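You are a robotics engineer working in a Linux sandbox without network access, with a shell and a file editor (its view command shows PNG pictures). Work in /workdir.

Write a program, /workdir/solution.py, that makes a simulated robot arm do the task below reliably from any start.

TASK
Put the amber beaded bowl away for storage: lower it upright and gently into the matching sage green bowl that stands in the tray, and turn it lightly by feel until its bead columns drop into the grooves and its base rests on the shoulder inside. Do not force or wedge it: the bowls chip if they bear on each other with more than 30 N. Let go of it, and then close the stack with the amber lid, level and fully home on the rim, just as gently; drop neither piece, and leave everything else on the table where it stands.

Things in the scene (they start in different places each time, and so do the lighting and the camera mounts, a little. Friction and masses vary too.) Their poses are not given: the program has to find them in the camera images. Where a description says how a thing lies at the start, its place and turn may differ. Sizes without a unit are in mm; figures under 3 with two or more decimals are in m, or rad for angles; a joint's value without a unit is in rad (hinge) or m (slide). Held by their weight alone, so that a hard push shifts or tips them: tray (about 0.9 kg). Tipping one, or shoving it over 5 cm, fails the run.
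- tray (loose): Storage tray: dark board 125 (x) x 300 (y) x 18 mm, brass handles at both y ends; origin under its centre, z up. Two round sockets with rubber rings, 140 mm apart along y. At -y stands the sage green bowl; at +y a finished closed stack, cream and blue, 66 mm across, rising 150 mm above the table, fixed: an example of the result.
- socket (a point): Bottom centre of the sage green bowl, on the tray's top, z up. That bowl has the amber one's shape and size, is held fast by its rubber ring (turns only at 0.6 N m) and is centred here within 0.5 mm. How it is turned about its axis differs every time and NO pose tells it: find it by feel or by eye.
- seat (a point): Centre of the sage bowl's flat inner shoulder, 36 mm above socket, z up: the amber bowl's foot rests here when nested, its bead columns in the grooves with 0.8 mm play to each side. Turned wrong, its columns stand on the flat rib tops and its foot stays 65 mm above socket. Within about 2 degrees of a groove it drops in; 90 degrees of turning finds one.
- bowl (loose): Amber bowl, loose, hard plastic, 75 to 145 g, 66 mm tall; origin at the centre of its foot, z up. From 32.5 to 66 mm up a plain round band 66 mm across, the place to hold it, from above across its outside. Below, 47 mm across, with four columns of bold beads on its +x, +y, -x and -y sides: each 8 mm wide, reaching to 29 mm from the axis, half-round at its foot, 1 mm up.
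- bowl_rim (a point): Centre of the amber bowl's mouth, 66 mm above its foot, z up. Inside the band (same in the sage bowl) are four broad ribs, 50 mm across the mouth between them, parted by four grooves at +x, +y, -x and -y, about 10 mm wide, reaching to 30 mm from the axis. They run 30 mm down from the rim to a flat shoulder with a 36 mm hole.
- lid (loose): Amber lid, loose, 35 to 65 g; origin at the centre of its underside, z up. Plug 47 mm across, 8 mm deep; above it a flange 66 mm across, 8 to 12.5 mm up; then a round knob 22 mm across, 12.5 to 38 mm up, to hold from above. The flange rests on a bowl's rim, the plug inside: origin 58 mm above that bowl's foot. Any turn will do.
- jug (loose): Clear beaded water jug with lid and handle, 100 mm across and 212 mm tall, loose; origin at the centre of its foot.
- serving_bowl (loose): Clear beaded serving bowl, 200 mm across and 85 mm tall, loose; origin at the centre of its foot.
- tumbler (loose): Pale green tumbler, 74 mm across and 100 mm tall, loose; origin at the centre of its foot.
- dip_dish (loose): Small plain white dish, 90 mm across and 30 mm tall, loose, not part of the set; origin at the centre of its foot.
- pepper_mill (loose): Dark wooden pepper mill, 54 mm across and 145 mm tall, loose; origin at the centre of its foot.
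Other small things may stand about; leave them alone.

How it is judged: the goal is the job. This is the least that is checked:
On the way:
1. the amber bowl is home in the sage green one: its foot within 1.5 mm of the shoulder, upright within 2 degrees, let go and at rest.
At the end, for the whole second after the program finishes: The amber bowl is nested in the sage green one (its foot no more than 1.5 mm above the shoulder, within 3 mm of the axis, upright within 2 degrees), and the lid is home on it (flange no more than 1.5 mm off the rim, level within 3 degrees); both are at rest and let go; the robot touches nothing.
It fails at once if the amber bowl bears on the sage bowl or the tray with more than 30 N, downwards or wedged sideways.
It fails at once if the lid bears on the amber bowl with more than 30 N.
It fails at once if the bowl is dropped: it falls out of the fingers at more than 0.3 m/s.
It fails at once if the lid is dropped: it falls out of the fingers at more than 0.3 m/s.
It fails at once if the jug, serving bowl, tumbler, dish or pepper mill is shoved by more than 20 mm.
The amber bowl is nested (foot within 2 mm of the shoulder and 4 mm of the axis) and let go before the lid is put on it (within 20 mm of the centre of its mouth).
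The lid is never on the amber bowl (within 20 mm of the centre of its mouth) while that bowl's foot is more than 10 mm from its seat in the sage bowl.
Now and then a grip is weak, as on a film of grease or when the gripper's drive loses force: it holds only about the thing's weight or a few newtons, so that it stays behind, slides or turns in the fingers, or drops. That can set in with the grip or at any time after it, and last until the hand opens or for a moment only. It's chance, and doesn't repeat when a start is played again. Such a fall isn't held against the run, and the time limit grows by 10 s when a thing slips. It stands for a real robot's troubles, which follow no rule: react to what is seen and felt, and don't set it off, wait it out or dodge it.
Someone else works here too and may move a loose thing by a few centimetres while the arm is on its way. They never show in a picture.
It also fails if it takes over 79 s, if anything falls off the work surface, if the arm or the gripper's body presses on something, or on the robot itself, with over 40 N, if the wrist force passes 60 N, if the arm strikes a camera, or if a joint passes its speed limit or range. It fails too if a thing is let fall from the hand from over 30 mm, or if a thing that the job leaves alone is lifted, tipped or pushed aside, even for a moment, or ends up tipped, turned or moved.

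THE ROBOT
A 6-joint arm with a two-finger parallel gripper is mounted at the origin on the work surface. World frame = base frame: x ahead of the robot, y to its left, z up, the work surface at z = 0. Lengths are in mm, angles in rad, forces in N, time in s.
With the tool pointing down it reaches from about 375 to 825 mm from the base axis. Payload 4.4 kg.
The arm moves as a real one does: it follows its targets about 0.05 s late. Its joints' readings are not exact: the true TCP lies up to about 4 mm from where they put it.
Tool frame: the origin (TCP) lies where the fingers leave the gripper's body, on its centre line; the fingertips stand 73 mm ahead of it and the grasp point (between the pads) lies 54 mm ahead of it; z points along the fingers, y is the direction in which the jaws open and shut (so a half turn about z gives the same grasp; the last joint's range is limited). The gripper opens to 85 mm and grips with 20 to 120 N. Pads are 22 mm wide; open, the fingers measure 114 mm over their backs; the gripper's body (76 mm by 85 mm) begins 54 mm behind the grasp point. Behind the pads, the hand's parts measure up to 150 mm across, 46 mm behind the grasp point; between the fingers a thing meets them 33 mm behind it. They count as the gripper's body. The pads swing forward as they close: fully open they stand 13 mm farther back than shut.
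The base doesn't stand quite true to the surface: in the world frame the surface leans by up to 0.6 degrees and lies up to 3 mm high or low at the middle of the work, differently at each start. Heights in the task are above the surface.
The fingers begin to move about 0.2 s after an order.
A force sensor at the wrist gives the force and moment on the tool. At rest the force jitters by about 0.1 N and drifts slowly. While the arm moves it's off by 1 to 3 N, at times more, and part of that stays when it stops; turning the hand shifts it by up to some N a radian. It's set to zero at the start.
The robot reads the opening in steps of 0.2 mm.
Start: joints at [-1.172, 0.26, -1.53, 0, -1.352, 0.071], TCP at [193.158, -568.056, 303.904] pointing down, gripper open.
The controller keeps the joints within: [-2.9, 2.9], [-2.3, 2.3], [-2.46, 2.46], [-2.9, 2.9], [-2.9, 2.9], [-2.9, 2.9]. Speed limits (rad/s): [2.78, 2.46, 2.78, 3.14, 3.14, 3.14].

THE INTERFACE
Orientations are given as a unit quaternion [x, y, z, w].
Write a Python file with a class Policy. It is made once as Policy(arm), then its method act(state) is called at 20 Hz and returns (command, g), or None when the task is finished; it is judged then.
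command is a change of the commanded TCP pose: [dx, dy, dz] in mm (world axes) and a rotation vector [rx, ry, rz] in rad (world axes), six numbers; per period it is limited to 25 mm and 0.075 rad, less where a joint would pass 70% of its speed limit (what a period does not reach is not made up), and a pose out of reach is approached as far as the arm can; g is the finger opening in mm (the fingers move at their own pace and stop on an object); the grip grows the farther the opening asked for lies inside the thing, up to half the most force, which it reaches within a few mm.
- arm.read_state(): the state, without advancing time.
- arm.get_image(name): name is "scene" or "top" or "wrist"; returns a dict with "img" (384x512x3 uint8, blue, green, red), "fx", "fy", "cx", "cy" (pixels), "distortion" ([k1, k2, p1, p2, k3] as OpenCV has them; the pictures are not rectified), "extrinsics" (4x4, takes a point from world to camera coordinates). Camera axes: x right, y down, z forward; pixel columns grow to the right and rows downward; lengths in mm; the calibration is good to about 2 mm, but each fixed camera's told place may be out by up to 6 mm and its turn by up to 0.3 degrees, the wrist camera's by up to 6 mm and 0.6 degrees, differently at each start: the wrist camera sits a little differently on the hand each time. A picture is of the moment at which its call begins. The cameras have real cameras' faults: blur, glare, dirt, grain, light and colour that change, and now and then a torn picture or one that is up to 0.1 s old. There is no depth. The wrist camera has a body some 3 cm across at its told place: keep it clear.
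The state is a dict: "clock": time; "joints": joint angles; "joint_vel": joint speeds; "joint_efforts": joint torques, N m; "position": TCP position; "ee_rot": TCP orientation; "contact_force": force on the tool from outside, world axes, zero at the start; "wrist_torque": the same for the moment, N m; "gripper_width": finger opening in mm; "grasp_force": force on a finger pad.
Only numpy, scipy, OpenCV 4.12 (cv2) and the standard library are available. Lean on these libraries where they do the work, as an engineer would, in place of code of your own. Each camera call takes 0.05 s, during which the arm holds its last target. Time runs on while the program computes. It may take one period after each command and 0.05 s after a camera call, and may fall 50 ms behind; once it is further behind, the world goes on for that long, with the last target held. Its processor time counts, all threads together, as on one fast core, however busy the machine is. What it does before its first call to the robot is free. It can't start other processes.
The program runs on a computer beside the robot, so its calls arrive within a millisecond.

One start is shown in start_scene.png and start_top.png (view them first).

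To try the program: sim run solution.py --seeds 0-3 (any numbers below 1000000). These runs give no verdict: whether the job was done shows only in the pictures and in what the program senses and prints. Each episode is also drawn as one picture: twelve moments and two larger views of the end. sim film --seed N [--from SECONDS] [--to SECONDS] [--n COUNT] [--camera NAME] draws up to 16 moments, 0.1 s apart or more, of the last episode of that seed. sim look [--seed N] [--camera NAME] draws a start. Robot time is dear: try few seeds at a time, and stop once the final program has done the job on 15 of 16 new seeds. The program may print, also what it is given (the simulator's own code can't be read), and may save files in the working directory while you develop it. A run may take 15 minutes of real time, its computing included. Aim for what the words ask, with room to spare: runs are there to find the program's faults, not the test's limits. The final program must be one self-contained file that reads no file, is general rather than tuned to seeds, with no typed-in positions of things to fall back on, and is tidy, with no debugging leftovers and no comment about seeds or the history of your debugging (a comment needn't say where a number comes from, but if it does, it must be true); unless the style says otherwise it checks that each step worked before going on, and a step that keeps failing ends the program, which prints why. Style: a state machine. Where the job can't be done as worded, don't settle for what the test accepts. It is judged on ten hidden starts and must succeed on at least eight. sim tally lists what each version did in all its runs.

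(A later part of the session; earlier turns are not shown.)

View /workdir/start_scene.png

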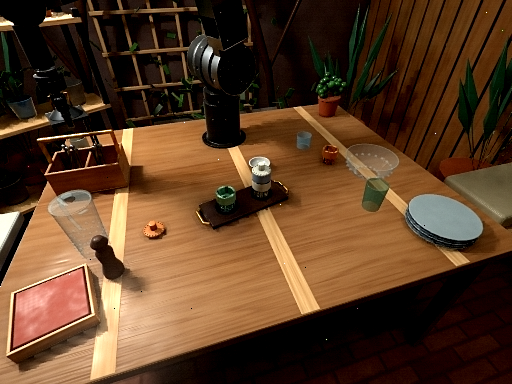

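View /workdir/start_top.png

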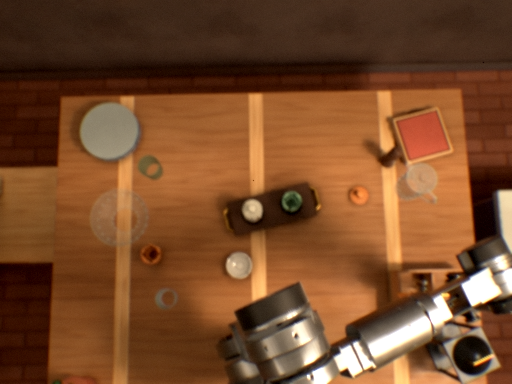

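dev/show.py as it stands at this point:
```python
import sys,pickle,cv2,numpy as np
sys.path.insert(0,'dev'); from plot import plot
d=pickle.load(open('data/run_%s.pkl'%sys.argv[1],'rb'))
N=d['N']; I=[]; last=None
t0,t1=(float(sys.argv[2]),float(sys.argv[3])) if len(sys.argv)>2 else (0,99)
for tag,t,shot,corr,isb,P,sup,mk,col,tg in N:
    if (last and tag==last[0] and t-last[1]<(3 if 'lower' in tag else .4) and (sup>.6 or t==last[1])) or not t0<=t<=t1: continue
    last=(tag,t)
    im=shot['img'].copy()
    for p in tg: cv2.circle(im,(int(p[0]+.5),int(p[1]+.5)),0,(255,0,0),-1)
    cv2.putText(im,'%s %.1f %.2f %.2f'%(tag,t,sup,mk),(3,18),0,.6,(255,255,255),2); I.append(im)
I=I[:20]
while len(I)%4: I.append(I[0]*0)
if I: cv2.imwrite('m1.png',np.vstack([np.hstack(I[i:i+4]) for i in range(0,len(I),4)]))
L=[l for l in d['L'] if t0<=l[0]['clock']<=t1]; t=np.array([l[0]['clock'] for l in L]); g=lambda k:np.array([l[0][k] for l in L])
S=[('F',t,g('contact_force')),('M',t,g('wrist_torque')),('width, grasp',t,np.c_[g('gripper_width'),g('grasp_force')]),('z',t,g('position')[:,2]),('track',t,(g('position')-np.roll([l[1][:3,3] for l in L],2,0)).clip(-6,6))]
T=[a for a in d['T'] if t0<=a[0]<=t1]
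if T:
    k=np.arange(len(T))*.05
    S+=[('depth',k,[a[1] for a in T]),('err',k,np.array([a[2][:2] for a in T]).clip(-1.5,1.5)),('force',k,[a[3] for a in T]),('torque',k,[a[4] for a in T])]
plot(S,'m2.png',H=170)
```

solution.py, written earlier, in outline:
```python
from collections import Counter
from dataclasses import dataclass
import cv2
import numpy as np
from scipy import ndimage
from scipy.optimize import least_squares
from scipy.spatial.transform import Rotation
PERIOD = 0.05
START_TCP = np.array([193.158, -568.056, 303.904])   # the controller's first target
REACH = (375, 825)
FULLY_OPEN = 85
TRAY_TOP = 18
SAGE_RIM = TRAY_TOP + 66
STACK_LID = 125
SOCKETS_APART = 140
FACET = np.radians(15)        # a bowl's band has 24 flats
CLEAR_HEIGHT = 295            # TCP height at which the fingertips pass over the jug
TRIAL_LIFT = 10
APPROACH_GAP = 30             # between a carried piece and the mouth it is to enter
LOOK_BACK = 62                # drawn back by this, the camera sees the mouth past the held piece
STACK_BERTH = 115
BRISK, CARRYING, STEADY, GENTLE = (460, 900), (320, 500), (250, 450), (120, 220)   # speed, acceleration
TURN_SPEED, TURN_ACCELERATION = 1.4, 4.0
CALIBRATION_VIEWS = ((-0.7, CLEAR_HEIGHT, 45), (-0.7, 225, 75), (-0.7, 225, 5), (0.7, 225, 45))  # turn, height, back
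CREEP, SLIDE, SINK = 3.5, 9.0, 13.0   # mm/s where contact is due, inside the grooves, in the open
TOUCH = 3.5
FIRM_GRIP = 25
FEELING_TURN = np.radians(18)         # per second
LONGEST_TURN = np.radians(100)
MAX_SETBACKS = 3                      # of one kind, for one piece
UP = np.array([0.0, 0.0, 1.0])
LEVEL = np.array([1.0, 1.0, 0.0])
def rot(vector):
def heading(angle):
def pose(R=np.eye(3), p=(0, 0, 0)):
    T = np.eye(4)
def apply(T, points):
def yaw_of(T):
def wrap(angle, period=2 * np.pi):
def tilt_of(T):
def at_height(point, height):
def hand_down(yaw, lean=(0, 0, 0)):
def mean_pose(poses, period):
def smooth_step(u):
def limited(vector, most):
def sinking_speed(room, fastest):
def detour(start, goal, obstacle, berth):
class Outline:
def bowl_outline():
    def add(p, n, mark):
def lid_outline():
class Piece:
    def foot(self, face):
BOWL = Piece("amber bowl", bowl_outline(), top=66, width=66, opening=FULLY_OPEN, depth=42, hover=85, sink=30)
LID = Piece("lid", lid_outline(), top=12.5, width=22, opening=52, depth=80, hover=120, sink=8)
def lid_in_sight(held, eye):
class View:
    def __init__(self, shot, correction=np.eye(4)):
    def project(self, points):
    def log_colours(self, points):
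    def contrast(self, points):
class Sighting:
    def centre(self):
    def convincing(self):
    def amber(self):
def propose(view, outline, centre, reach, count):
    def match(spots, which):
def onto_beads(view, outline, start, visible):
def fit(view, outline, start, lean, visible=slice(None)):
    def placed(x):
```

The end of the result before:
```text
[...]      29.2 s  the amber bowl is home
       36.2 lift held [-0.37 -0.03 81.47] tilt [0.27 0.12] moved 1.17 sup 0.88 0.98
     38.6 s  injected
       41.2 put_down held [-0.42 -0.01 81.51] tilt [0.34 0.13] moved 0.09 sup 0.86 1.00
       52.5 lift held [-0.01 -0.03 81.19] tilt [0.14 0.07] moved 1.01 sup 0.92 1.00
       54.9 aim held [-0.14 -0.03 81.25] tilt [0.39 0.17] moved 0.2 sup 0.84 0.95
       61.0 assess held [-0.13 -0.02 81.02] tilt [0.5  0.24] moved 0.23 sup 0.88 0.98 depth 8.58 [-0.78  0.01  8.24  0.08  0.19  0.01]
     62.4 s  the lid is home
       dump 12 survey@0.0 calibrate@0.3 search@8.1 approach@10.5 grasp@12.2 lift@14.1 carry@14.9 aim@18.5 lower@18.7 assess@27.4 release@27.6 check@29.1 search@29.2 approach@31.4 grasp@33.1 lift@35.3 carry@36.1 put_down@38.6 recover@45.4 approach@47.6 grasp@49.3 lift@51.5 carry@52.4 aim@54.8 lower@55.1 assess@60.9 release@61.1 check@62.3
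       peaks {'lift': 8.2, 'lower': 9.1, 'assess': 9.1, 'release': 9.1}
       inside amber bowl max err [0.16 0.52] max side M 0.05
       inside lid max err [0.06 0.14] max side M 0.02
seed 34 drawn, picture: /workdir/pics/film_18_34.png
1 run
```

```bash
cd /workdir; python3 dev/show.py 11 24 47; python3 -c "
import pickle,numpy as np
np.set_printoptions(precision=2,suppress=True,linewidth=150)
d=pickle.load(open('data/run_11.pkl','rb'))
for tag,t,shot,corr,isb,P,sup,mk,col,tg in d['N']:
  if 18<t<47 and 'lower' not in tag: print(tag,round(t,1),P[:3,3],np.degrees(P[:2,2]),(np.degrees(np.arctan2(P[1,0],P[0,0]))%90).round(1),'%.2f %.2f'%(sup,mk))
"
```

View /workdir/m1.png

```text
aim-held 18.8 [ 612.47 -199.05  183.37] [-0.9  -0.44] 14.3 0.76 0.88
aim-held 18.8 [ 612.54 -199.11  183.69] [-0.97 -0.34] 14.3 0.79 0.91
aim 18.9 [ 627.67 -251.49   84.87] [-0.16 -0.05] 14.5 0.89 0.91
aim 18.9 [ 627.66 -251.49   84.87] [-0.16 -0.06] 14.5 0.89 0.91
aim-held 20.0 [ 576.07 -214.04  178.46] [-0.37 -0.55] 14.4 0.73 0.82
aim-held 20.1 [ 576.31 -214.07  178.47] [-0.31 -0.72] 14.4 0.74 0.82
aim 20.1 [ 627.65 -251.64   85.66] [-0.19 -0.05] 14.3 0.83 0.73
aim 20.2 [ 627.64 -251.64   85.55] [-0.2  -0.03] 14.3 0.80 0.75
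assess-held 24.3 [ 627.52 -252.65  149.29] [-0.62 -1.04] 48.5 0.81 0.85
assess-held 24.3 [ 627.51 -252.65  149.27] [-0.6  -1.04] 48.5 0.83 0.91
recover 27.4 [ 608.26 -249.47   56.59] [-0.04  0.02] 66.0 0.33 0.36
recover 27.4 [ 635.07 -131.95   67.9 ] [-0.08  0.23] 67.5 0.35 0.27
recover 27.5 [ 616.74 -252.2    86.37] [-0.04  0.01] 69.2 0.56 0.34
recover 27.5 [ 610.05 -253.62   94.97] [-0. -0.] 37.6 0.38 0.27
recover 27.6 [ 627.69 -252.55  123.88] [-0.06  0.02] 49.0 0.59 0.55
check 28.8 [ 627.79 -252.19  120.4 ] [-0.34  0.3 ] 48.8 0.54 0.50
check 28.8 [ 617.15 -257.46  126.87] [-0.24  0.08] 40.5 0.41 0.45
check 28.9 [ 627.7  -252.18  120.23] [-0.31  0.39] 48.9 0.57 0.55
check 28.9 [ 617.52 -257.87  125.57] [ 0.62 -0.33] 38.5 0.38 0.52
check 28.9 [ 627.72 -252.22  120.24] [-0.34  0.31] 48.8 0.57 0.48
check 28.9 [ 617.68 -257.47  127.48] [-0.12 -0.39] 39.9 0.35 0.45
recover 31.0 [ 634.63 -131.23   65.71] [0.01 0.27] 69.8 0.32 0.34
recover 31.0 [ 608.71 -250.28   60.25] [ 0.   -0.04] 69.8 0.31 0.48
recover 31.1 [ 617.25 -253.04   86.43] [-0.03 -0.  ] 65.7 0.55 0.45
recover 31.1 [ 609.77 -252.24   90.53] [-0.03  0.07] 42.9 0.31 0.27
recover 31.1 [ 631.22 -115.47  129.43] [-0.12 -0.2 ] 52.4 0.48 0.20
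recover 31.1 [ 627.14 -252.88  121.41] [-0.24 -0.08] 46.2 0.45 0.52
recover 31.2 [ 627.18 -252.31  150.02] [-0.17  0.07] 48.9 0.87 0.93
approach 32.6 [ 627.11 -252.1   148.89] [-0.35  0.02] 48.9 0.85 0.95
lift-held 35.3 [ 627.59 -251.51  159.69] [-1.07  0.03] 52.4 0.78 0.81
lift-held 35.3 [ 627.57 -251.49  159.69] [-1.06  0.03] 52.4 0.77 0.78
lift-held 35.3 [ 627.66 -251.45  159.81] [-1.67  0.24] 52.4 0.77 0.72
lift-held 35.4 [ 627.67 -251.47  159.86] [-1.89  0.03] 52.0 0.77 0.76
aim-held 37.2 [ 581.43 -211.25  181.88] [-1.31  1.19] 14.6 0.65 0.51
aim-held 37.3 [ 581.27 -211.06  181.22] [-1.43  1.47] 15.5 0.69 0.65
aim 37.3 [ 627.59 -251.64   85.39] [-0.21 -0.05] 14.4 0.90 0.93
aim 37.4 [ 627.57 -251.64   85.4 ] [-0.22 -0.08] 14.4 0.91 0.95
assess-held 41.6 [ 627.62 -251.67  148.65] [-0.03 -0.25] 14.4 0.63 0.43
assess-held 41.7 [ 627.66 -251.72  148.72] [-0.17 -0.17] 14.0 0.65 0.57
recover 45.1 [ 618.66 -252.32   73.69] [0.05 0.05] 46.7 0.37 0.34
recover 45.1 [ 612.13 -243.51   57.12] [-0.08 -0.03] 20.1 0.36 0.43
recover 45.2 [ 627.59 -251.4    96.17] [-0.13  0.09] 14.6 0.53 0.61
recover 45.2 [ 618.57 -252.23   73.84] [0.03 0.05] 46.1 0.34 0.20
recover 45.3 [ 627.4  -251.41  121.53] [-0.14 -0.05] 14.4 0.80 0.86
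check 46.5 [ 627.51 -251.16  120.19] [-0.48 -0.24] 14.4 0.85 0.91
```

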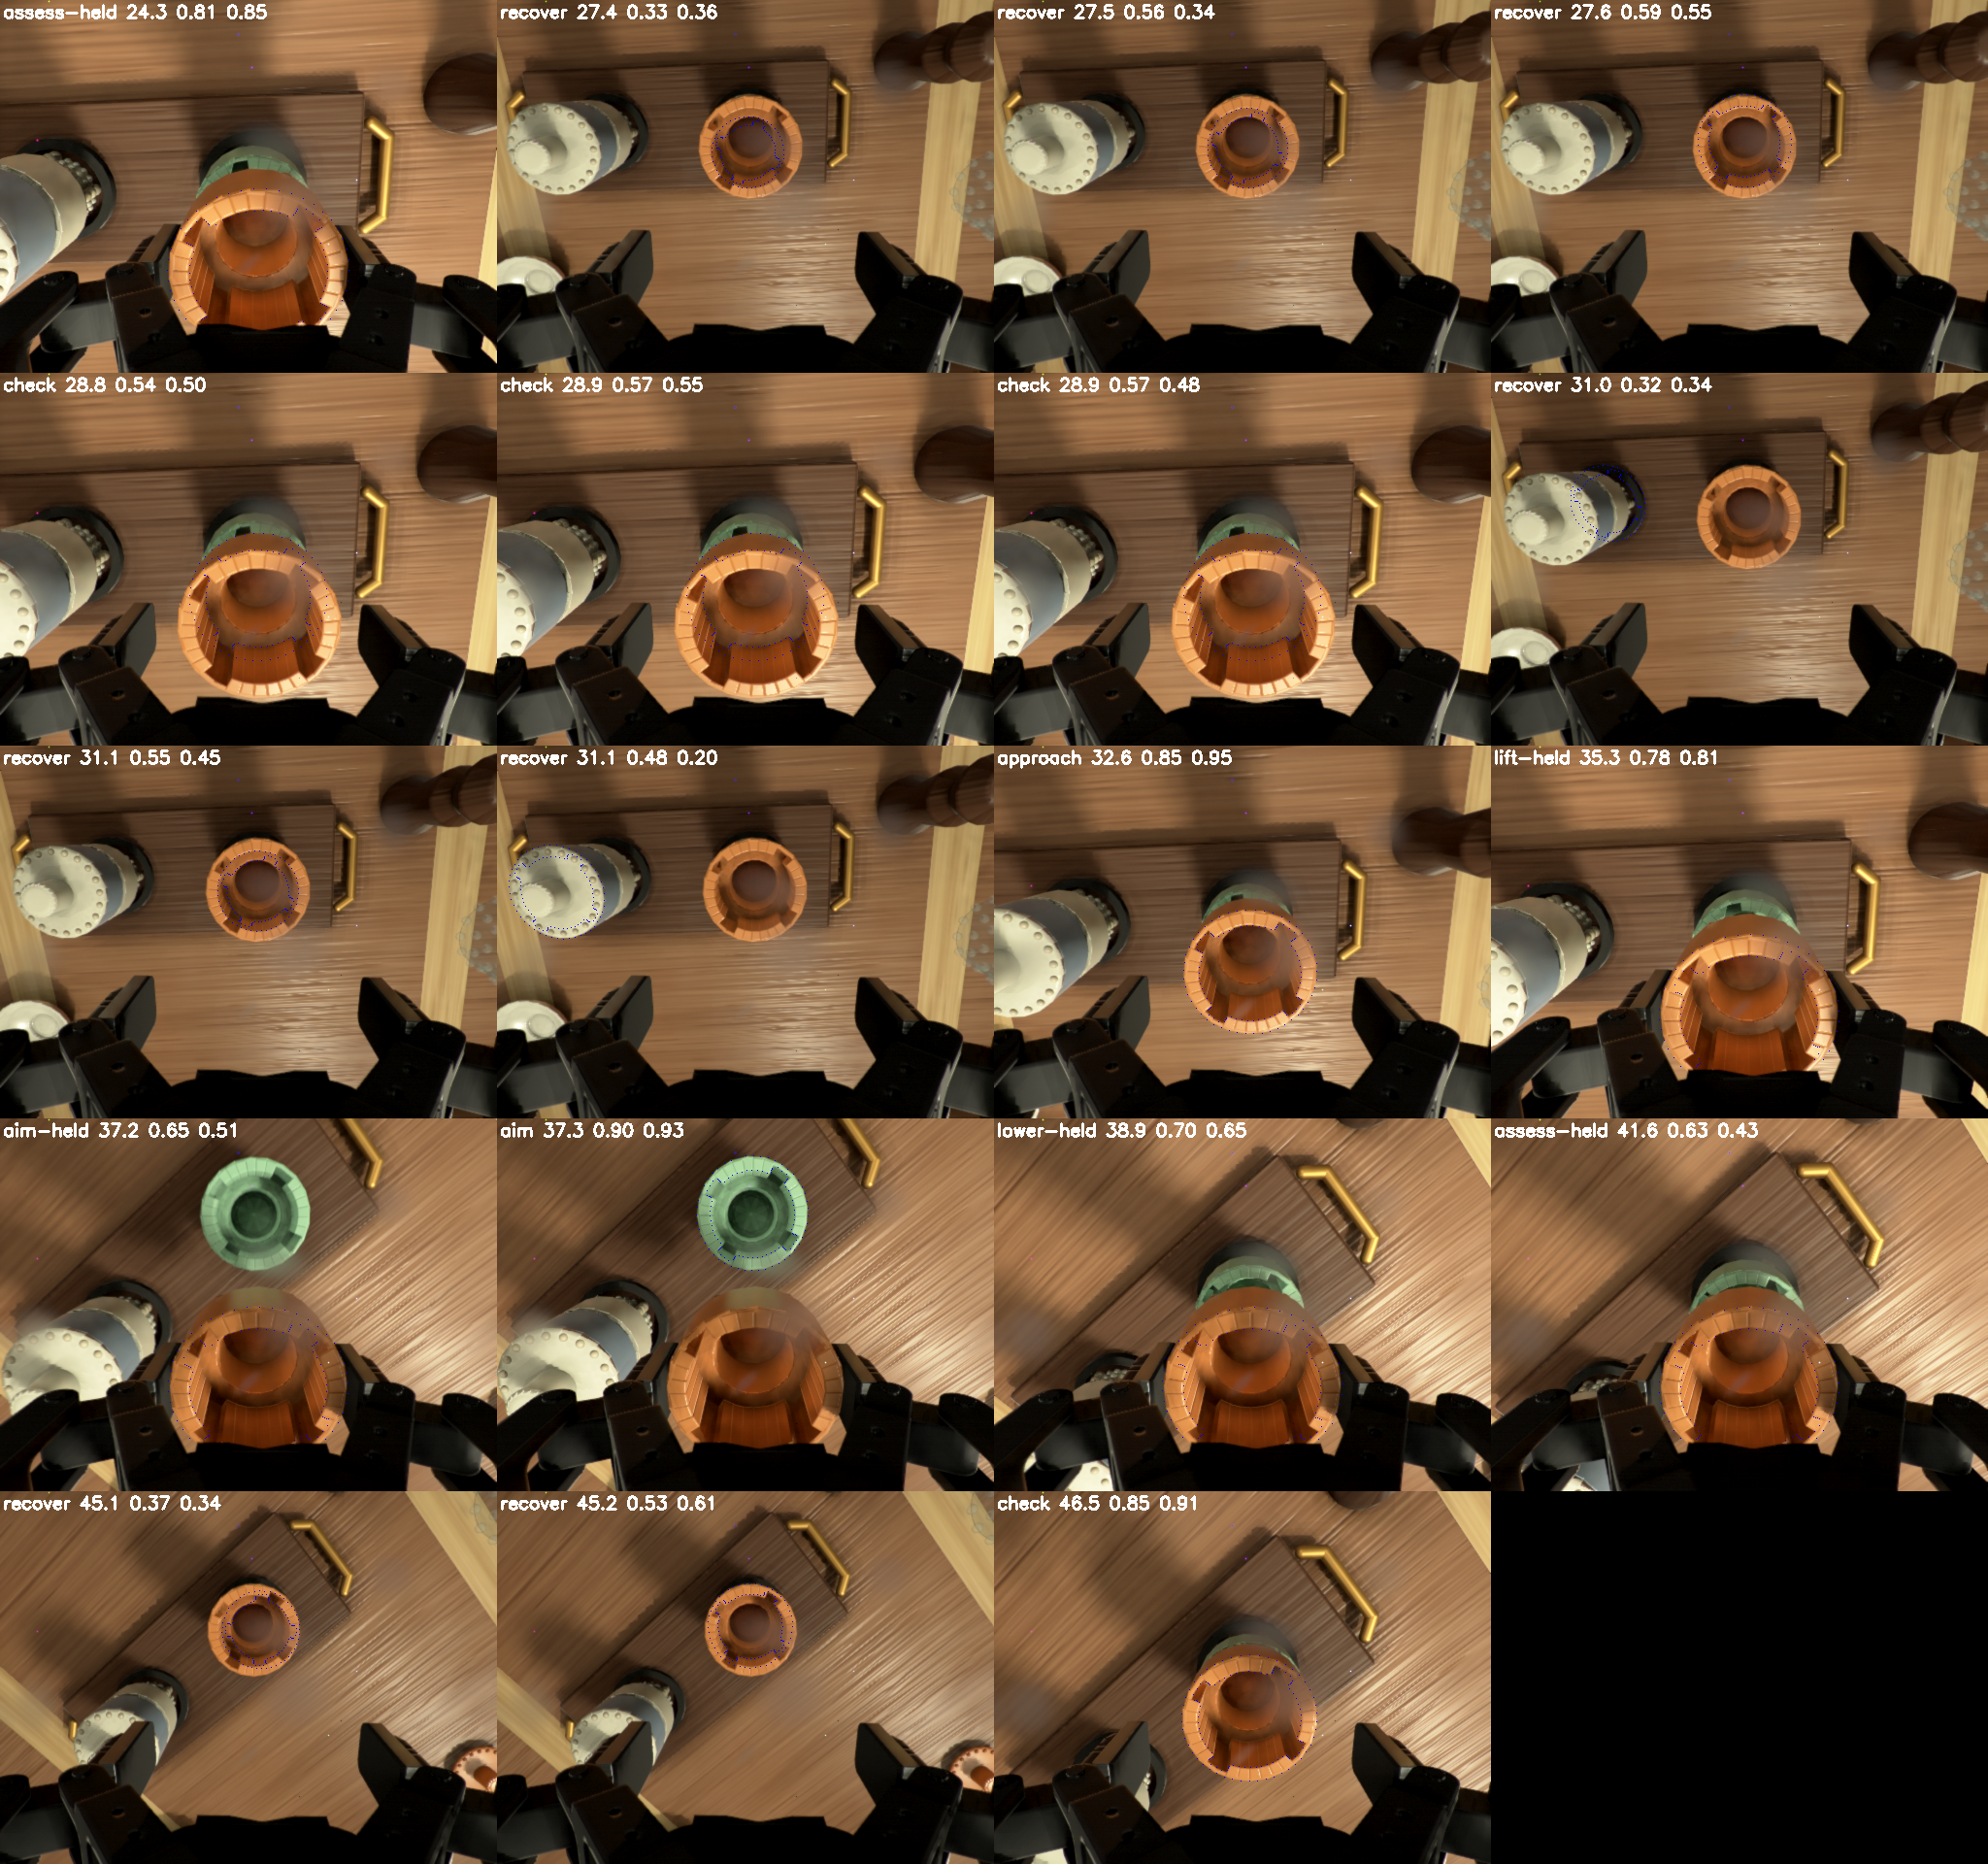

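```bash
cd /workdir; cat > dev/t10.py <<'E'
import sys,pickle; sys.path.insert(0,'.')
from solution import *
np.set_printoptions(precision=2,suppress=True,linewidth=190)
O=[]
for k in list(range(2,9))+[10,11,12]:
    d=pickle.load(open('data/run_%s.pkl'%k,'rb'))
    st,w=d['shots'][0][1:]; mount=np.linalg.inv(pose(Rotation.from_quat(st['ee_rot']).as_matrix(),st['position']))@np.linalg.inv(w['extrinsics'])
    pr=palm_row([View(n[2]) for n in d['N'][:4]]); last=None
    for tag,t,shot,corr,isb,P,sup,mk,col,tg in d['N']:
        if tag=='approach': seen=P
        if not isb or tag not in('lift-held','aim-held','assess-held') or tag==last or sup<.6: continue
        last=tag; v=View(shot,corr); hand=np.linalg.inv(mount@shot['extrinsics']); H=np.linalg.inv(hand)@P
        if tag=='lift-held': y0=yaw_of(np.linalg.inv(hand)@seen)
        st=pose(rot(y0*UP)@np.diag([1.,-1,-1]),H[:3,3]); vis=v.project(apply(hand@st,BOWL.outline.points))[:,1]<pr-5
        out=''
        for lean in(.02,.003,.002,.0015):
            s=fit(v,BOWL.outline,hand@st,lean,vis); h=np.linalg.inv(hand)@s.pose
            out+=' | %s %s %.1f %.2f'%(np.degrees(h[:2,2]),BOWL.foot(h)[:2],np.degrees(wrap(yaw_of(h)-y0,np.pi/2)),s.support)
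            if k==11 and t>30 and lean==.002:
                X,Y=np.mgrid[-36:36:.12,-36:36:.12]
                R=(np.exp(v.log_colours(apply(s.pose,np.dstack([X,Y,0*X]))))-12).clip(0,255).astype(np.uint8).copy()
                for p in BOWL.outline.points[vis]: cv2.circle(R,(int(300+p[1]/.12+.5),int(300+p[0]/.12+.5)),1,(255,0,0),-1)
                O.append(R)
        print(k,tag[:4],out)
cv2.imwrite('m1.png',np.hstack(O))
E
python3 dev/t10.py
```

View /workdir/m1.png

```text
2 lift  | [0.22 0.01] [0.29 0.11] -0.1 0.78 | [0.02 0.  ] [0.53 0.12] -0.2 0.77 | [0.01 0.  ] [0.55 0.12] -0.2 0.77 | [0.01 0.  ] [0.55 0.12] -0.2 0.77
2 aim-  | [0.24 0.18] [0.19 0.03] -0.0 0.82 | [0.03 0.02] [0.47 0.21] -0.1 0.80 | [0.01 0.01] [0.48 0.22] -0.1 0.80 | [0.01 0.01] [0.49 0.23] -0.1 0.80
2 asse  | [-0.06 -0.11] [0.55 0.34] -0.2 0.84 | [-0.01 -0.01] [0.47 0.23] -0.2 0.83 | [-0.   -0.01] [0.46 0.22] -0.2 0.83 | [-0. -0.] [0.46 0.22] -0.2 0.83
3 lift  | [ 0.57 -0.22] [0.13 0.01] 0.1 0.80 | [ 0.08 -0.06] [ 0.76 -0.19] 0.2 0.79 | [ 0.04 -0.03] [ 0.81 -0.22] 0.2 0.79 | [ 0.02 -0.01] [ 0.82 -0.25] 0.2 0.79
3 aim-  | [0.64 0.04] [ 0.05 -0.29] 0.1 0.87 | [0.07 0.  ] [ 0.76 -0.28] 0.2 0.83 | [ 0.04 -0.  ] [ 0.82 -0.26] 0.2 0.86 | [ 0.02 -0.  ] [ 0.84 -0.26] 0.2 0.86
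3 asse  | [0.35 0.4 ] [ 0.46 -0.67] 0.3 0.84 | [0.04 0.04] [ 0.83 -0.3 ] 0.3 0.82 | [0.02 0.02] [ 0.85 -0.28] 0.3 0.82 | [0.01 0.01] [ 0.86 -0.27] 0.3 0.82
4 lift  | [ 0.   -0.05] [0.48 0.14] -0.2 0.79 | [-0.   -0.02] [0.48 0.1 ] -0.2 0.77 | [-0.   -0.01] [0.49 0.1 ] -0.2 0.78 | [-0. -0.] [0.49 0.09] -0.2 0.77
4 aim-  | [-0.7 -0.1] [1.48 0.31] -0.1 0.91 | [-0.18 -0.08] [0.78 0.28] -0.1 0.91 | [-0.09 -0.05] [0.66 0.24] -0.1 0.88 | [-0.05 -0.03] [0.61 0.22] -0.1 0.88
4 asse  | [-0.72  0.02] [1.54 0.15] -0.1 0.92 | [-0.19 -0.03] [0.81 0.2 ] -0.1 0.92 | [-0.1  -0.02] [0.69 0.19] -0.1 0.89 | [-0.06 -0.01] [0.63 0.19] -0.1 0.90
5 lift  | [-0.12 -0.18] [0.7  0.27] -0.1 0.79 | [-0.03 -0.06] [0.57 0.14] 0.0 0.78 | [-0.01 -0.03] [0.55 0.11] 0.0 0.78 | [-0.01 -0.02] [0.55 0.1 ] 0.0 0.78
5 aim-  | [0.31 0.53] [ 0.3  -0.46] 0.5 0.79 | [0.04 0.12] [ 0.7  -0.05] 0.2 0.80 | [0.02 0.06] [0.73 0.01] 0.2 0.80 | [0.01 0.04] [0.75 0.03] 0.2 0.81
5 asse  | [0.19 0.55] [ 0.46 -0.47] 0.5 0.75 | [-0.01  0.09] [ 0.73 -0.04] 0.2 0.77 | [-0.01  0.05] [0.72 0.01] 0.1 0.78 | [-0.01  0.03] [0.72 0.04] 0.1 0.77
6 lift  | [-0.97 -0.11] [1.53 0.18] 0.0 0.78 | [-0.18  0.03] [0.43 0.  ] 0.0 0.70 | [-0.09  0.02] [0.32 0.01] -0.0 0.69 | [-0.05  0.01] [0.27 0.02] -0.0 0.69
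6 aim-  | [-0.29 -0.08] [0.57 0.09] 0.1 0.82 | [-0.05 -0.  ] [0.26 0.  ] 0.1 0.80 | [-0.02 -0.  ] [ 0.23 -0.  ] 0.1 0.80 | [-0.01 -0.  ] [ 0.22 -0.  ] 0.1 0.79
6 asse  | [-0.63 -0.27] [0.98 0.26] 0.3 0.84 | [-0.11 -0.03] [ 0.29 -0.01] 0.3 0.82 | [-0.06 -0.02] [ 0.21 -0.03] 0.3 0.82 | [-0.03 -0.01] [ 0.17 -0.04] 0.3 0.81
6 aim-  | [-0.36 -0.45] [0.71 0.45] 0.3 0.83 | [-0.05 -0.08] [0.29 0.03] 0.4 0.80 | [-0.02 -0.04] [ 0.26 -0.02] 0.4 0.80 | [-0.01 -0.02] [ 0.25 -0.03] 0.4 0.80
6 asse  | [-0.54 -0.29] [0.89 0.29] 0.2 0.85 | [-0.13 -0.05] [0.29 0.03] 0.3 0.84 | [-0.06 -0.02] [0.2 0. ] 0.3 0.84 | [-0.04 -0.01] [ 0.16 -0.01] 0.3 0.84
7 lift  | [-0.71  0.22] [ 2.82 -0.36] -0.0 0.63 | [-0.08  0.01] [ 1.87 -0.14] -0.2 0.59 | [-0.04  0.01] [ 1.82 -0.12] -0.2 0.61 | [-0.02  0.  ] [ 1.79 -0.12] -0.2 0.61
7 aim-  | [-0.62 -0.25] [1.43 0.27] 0.1 0.81 | [-0.16 -0.06] [0.76 0.04] 0.1 0.78 | [-0.08 -0.03] [ 0.65 -0.  ] 0.2 0.79 | [-0.05 -0.02] [ 0.61 -0.02] 0.2 0.79
7 asse  | [-0.48 -0.35] [1.27 0.33] 0.0 0.79 | [-0.14 -0.09] [0.78 0.04] 0.1 0.77 | [-0.07 -0.05] [ 0.69 -0.02] 0.1 0.77 | [-0.04 -0.03] [ 0.65 -0.04] 0.1 0.77
8 lift  | [-0.3  -0.12] [ 0.25 -0.12] 0.0 0.88 | [-0.04 -0.04] [-0.08 -0.23] 0.1 0.86 | [-0.02 -0.02] [-0.11 -0.25] 0.1 0.86 | [-0.01 -0.01] [-0.12 -0.26] 0.1 0.86
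8 aim-  | [-0.07 -0.8 ] [-0.03  0.76] -0.0 0.81 | [-0.02 -0.15] [-0.08  0.04] 0.2 0.78 | [-0.01 -0.07] [-0.09 -0.05] 0.2 0.77 | [-0.01 -0.04] [-0.09 -0.08] 0.2 0.76
8 asse  | [ 3.12 -0.04] [-3.44 -0.03] 0.1 0.60 | [ 0.06 -0.08] [0.55 0.25] -0.4 0.52 | [ 0.03 -0.04] [0.61 0.21] -0.4 0.52 | [ 0.02 -0.02] [0.62 0.19] -0.4 0.52
8 aim-  | [ 0.03 -0.42] [-0.17  0.25] 0.6 0.78 | [-0.01 -0.06] [-0.12 -0.15] 0.7 0.79 | [-0.   -0.03] [-0.13 -0.18] 0.7 0.79 | [-0.   -0.02] [-0.13 -0.2 ] 0.7 0.79
8 asse  | [-0.33 -0.7 ] [0.31 0.54] 0.6 0.79 | [-0.06 -0.1 ] [-0.06 -0.12] 0.8 0.80 | [-0.03 -0.05] [-0.1  -0.18] 0.8 0.81 | [-0.02 -0.03] [-0.12 -0.21] 0.8 0.81
10 lift  | [-0.46  0.3 ] [ 1.39 -0.33] 0.6 0.70 | [-0.04  0.03] [ 0.87 -0.04] 0.4 0.67 | [-0.02  0.02] [ 0.84 -0.03] 0.4 0.67 | [-0.01  0.01] [ 0.84 -0.02] 0.4 0.67
10 aim-  | [0.6  0.05] [ 0.06 -0.03] 0.1 0.82 | [ 0.07 -0.  ] [0.74 0.02] 0.1 0.82 | [ 0.03 -0.  ] [0.79 0.02] 0.1 0.82 | [ 0.02 -0.  ] [0.8  0.02] 0.1 0.82
10 asse  | [0.42 0.01] [0.26 0.05] 0.2 0.84 | [ 0.05 -0.  ] [0.73 0.05] 0.2 0.83 | [ 0.02 -0.  ] [0.77 0.05] 0.2 0.83 | [ 0.01 -0.  ] [0.78 0.05] 0.2 0.82
11 lift  | [-0.45  0.67] [ 0.81 -0.72] 0.2 0.78 | [-0.08  0.13] [ 0.34 -0.14] 0.0 0.73 | [-0.04  0.06] [ 0.29 -0.07] -0.0 0.73 | [-0.02  0.04] [ 0.25 -0.04] -0.0 0.74
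11 aim-  | [-0.13  0.8 ] [ 0.36 -0.89] 0.3 0.76 | [-0.03  0.12] [ 0.27 -0.14] -0.0 0.73 | [-0.02  0.06] [ 0.25 -0.07] -0.0 0.73 | [-0.01  0.03] [ 0.24 -0.05] -0.0 0.73
11 asse  | [-0.6   1.04] [ 1.05 -1.09] 0.4 0.79 | [-0.08  0.15] [ 0.41 -0.13] 0.0 0.84 | [-0.04  0.07] [ 0.37 -0.04] -0.0 0.84 | [-0.02  0.04] [ 0.35 -0.01] -0.0 0.84
11 lift  | [-1.35  0.01] [ 1.67 -0.11] -3.5 0.76 | [-0.17  0.07] [ 0.14 -0.14] -1.5 0.59 | [-0.07  0.04] [ 0.01 -0.09] -2.6 0.64 | [-0.04  0.02] [-0.02 -0.08] -1.4 0.58
11 aim-  | [-1.88  0.31] [ 2.52 -0.32] -3.1 0.70 | [-0.09  0.02] [ 0.1  -0.05] -3.8 0.64 | [-0.07  0.03] [ 0.1  -0.04] -3.4 0.62 | [-0.04  0.02] [ 0.06 -0.03] -3.5 0.62
11 asse  | [-1.36  0.9 ] [ 1.85 -0.92] -2.8 0.68 | [-0.09  0.08] [ 0.09 -0.07] -3.7 0.62 | [-0.04  0.04] [ 0.04 -0.02] -3.7 0.62 | [-0.02  0.02] [ 0.02 -0.01] -3.7 0.62
12 lift  | [0.02 0.19] [ 0.57 -0.31] -0.1 0.82 | [0.01 0.05] [ 0.59 -0.16] -0.1 0.82 | [0.   0.03] [ 0.59 -0.13] -0.1 0.83 | [0.   0.02] [ 0.59 -0.12] -0.1 0.83
12 aim-  | [-0.61  0.16] [ 1.4  -0.28] -0.0 0.92 | [-0.2   0.05] [ 0.79 -0.19] -0.0 0.91 | [-0.11  0.02] [ 0.66 -0.16] -0.0 0.90 | [-0.07  0.01] [ 0.6  -0.15] -0.1 0.89
12 asse  | [-0.28  0.07] [ 1.11 -0.19] -0.0 0.90 | [-0.1   0.01] [ 0.85 -0.13] -0.0 0.90 | [-0.06  0.01] [ 0.79 -0.12] -0.0 0.90 | [-0.04  0.  ] [ 0.76 -0.12] -0.0 0.90
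```

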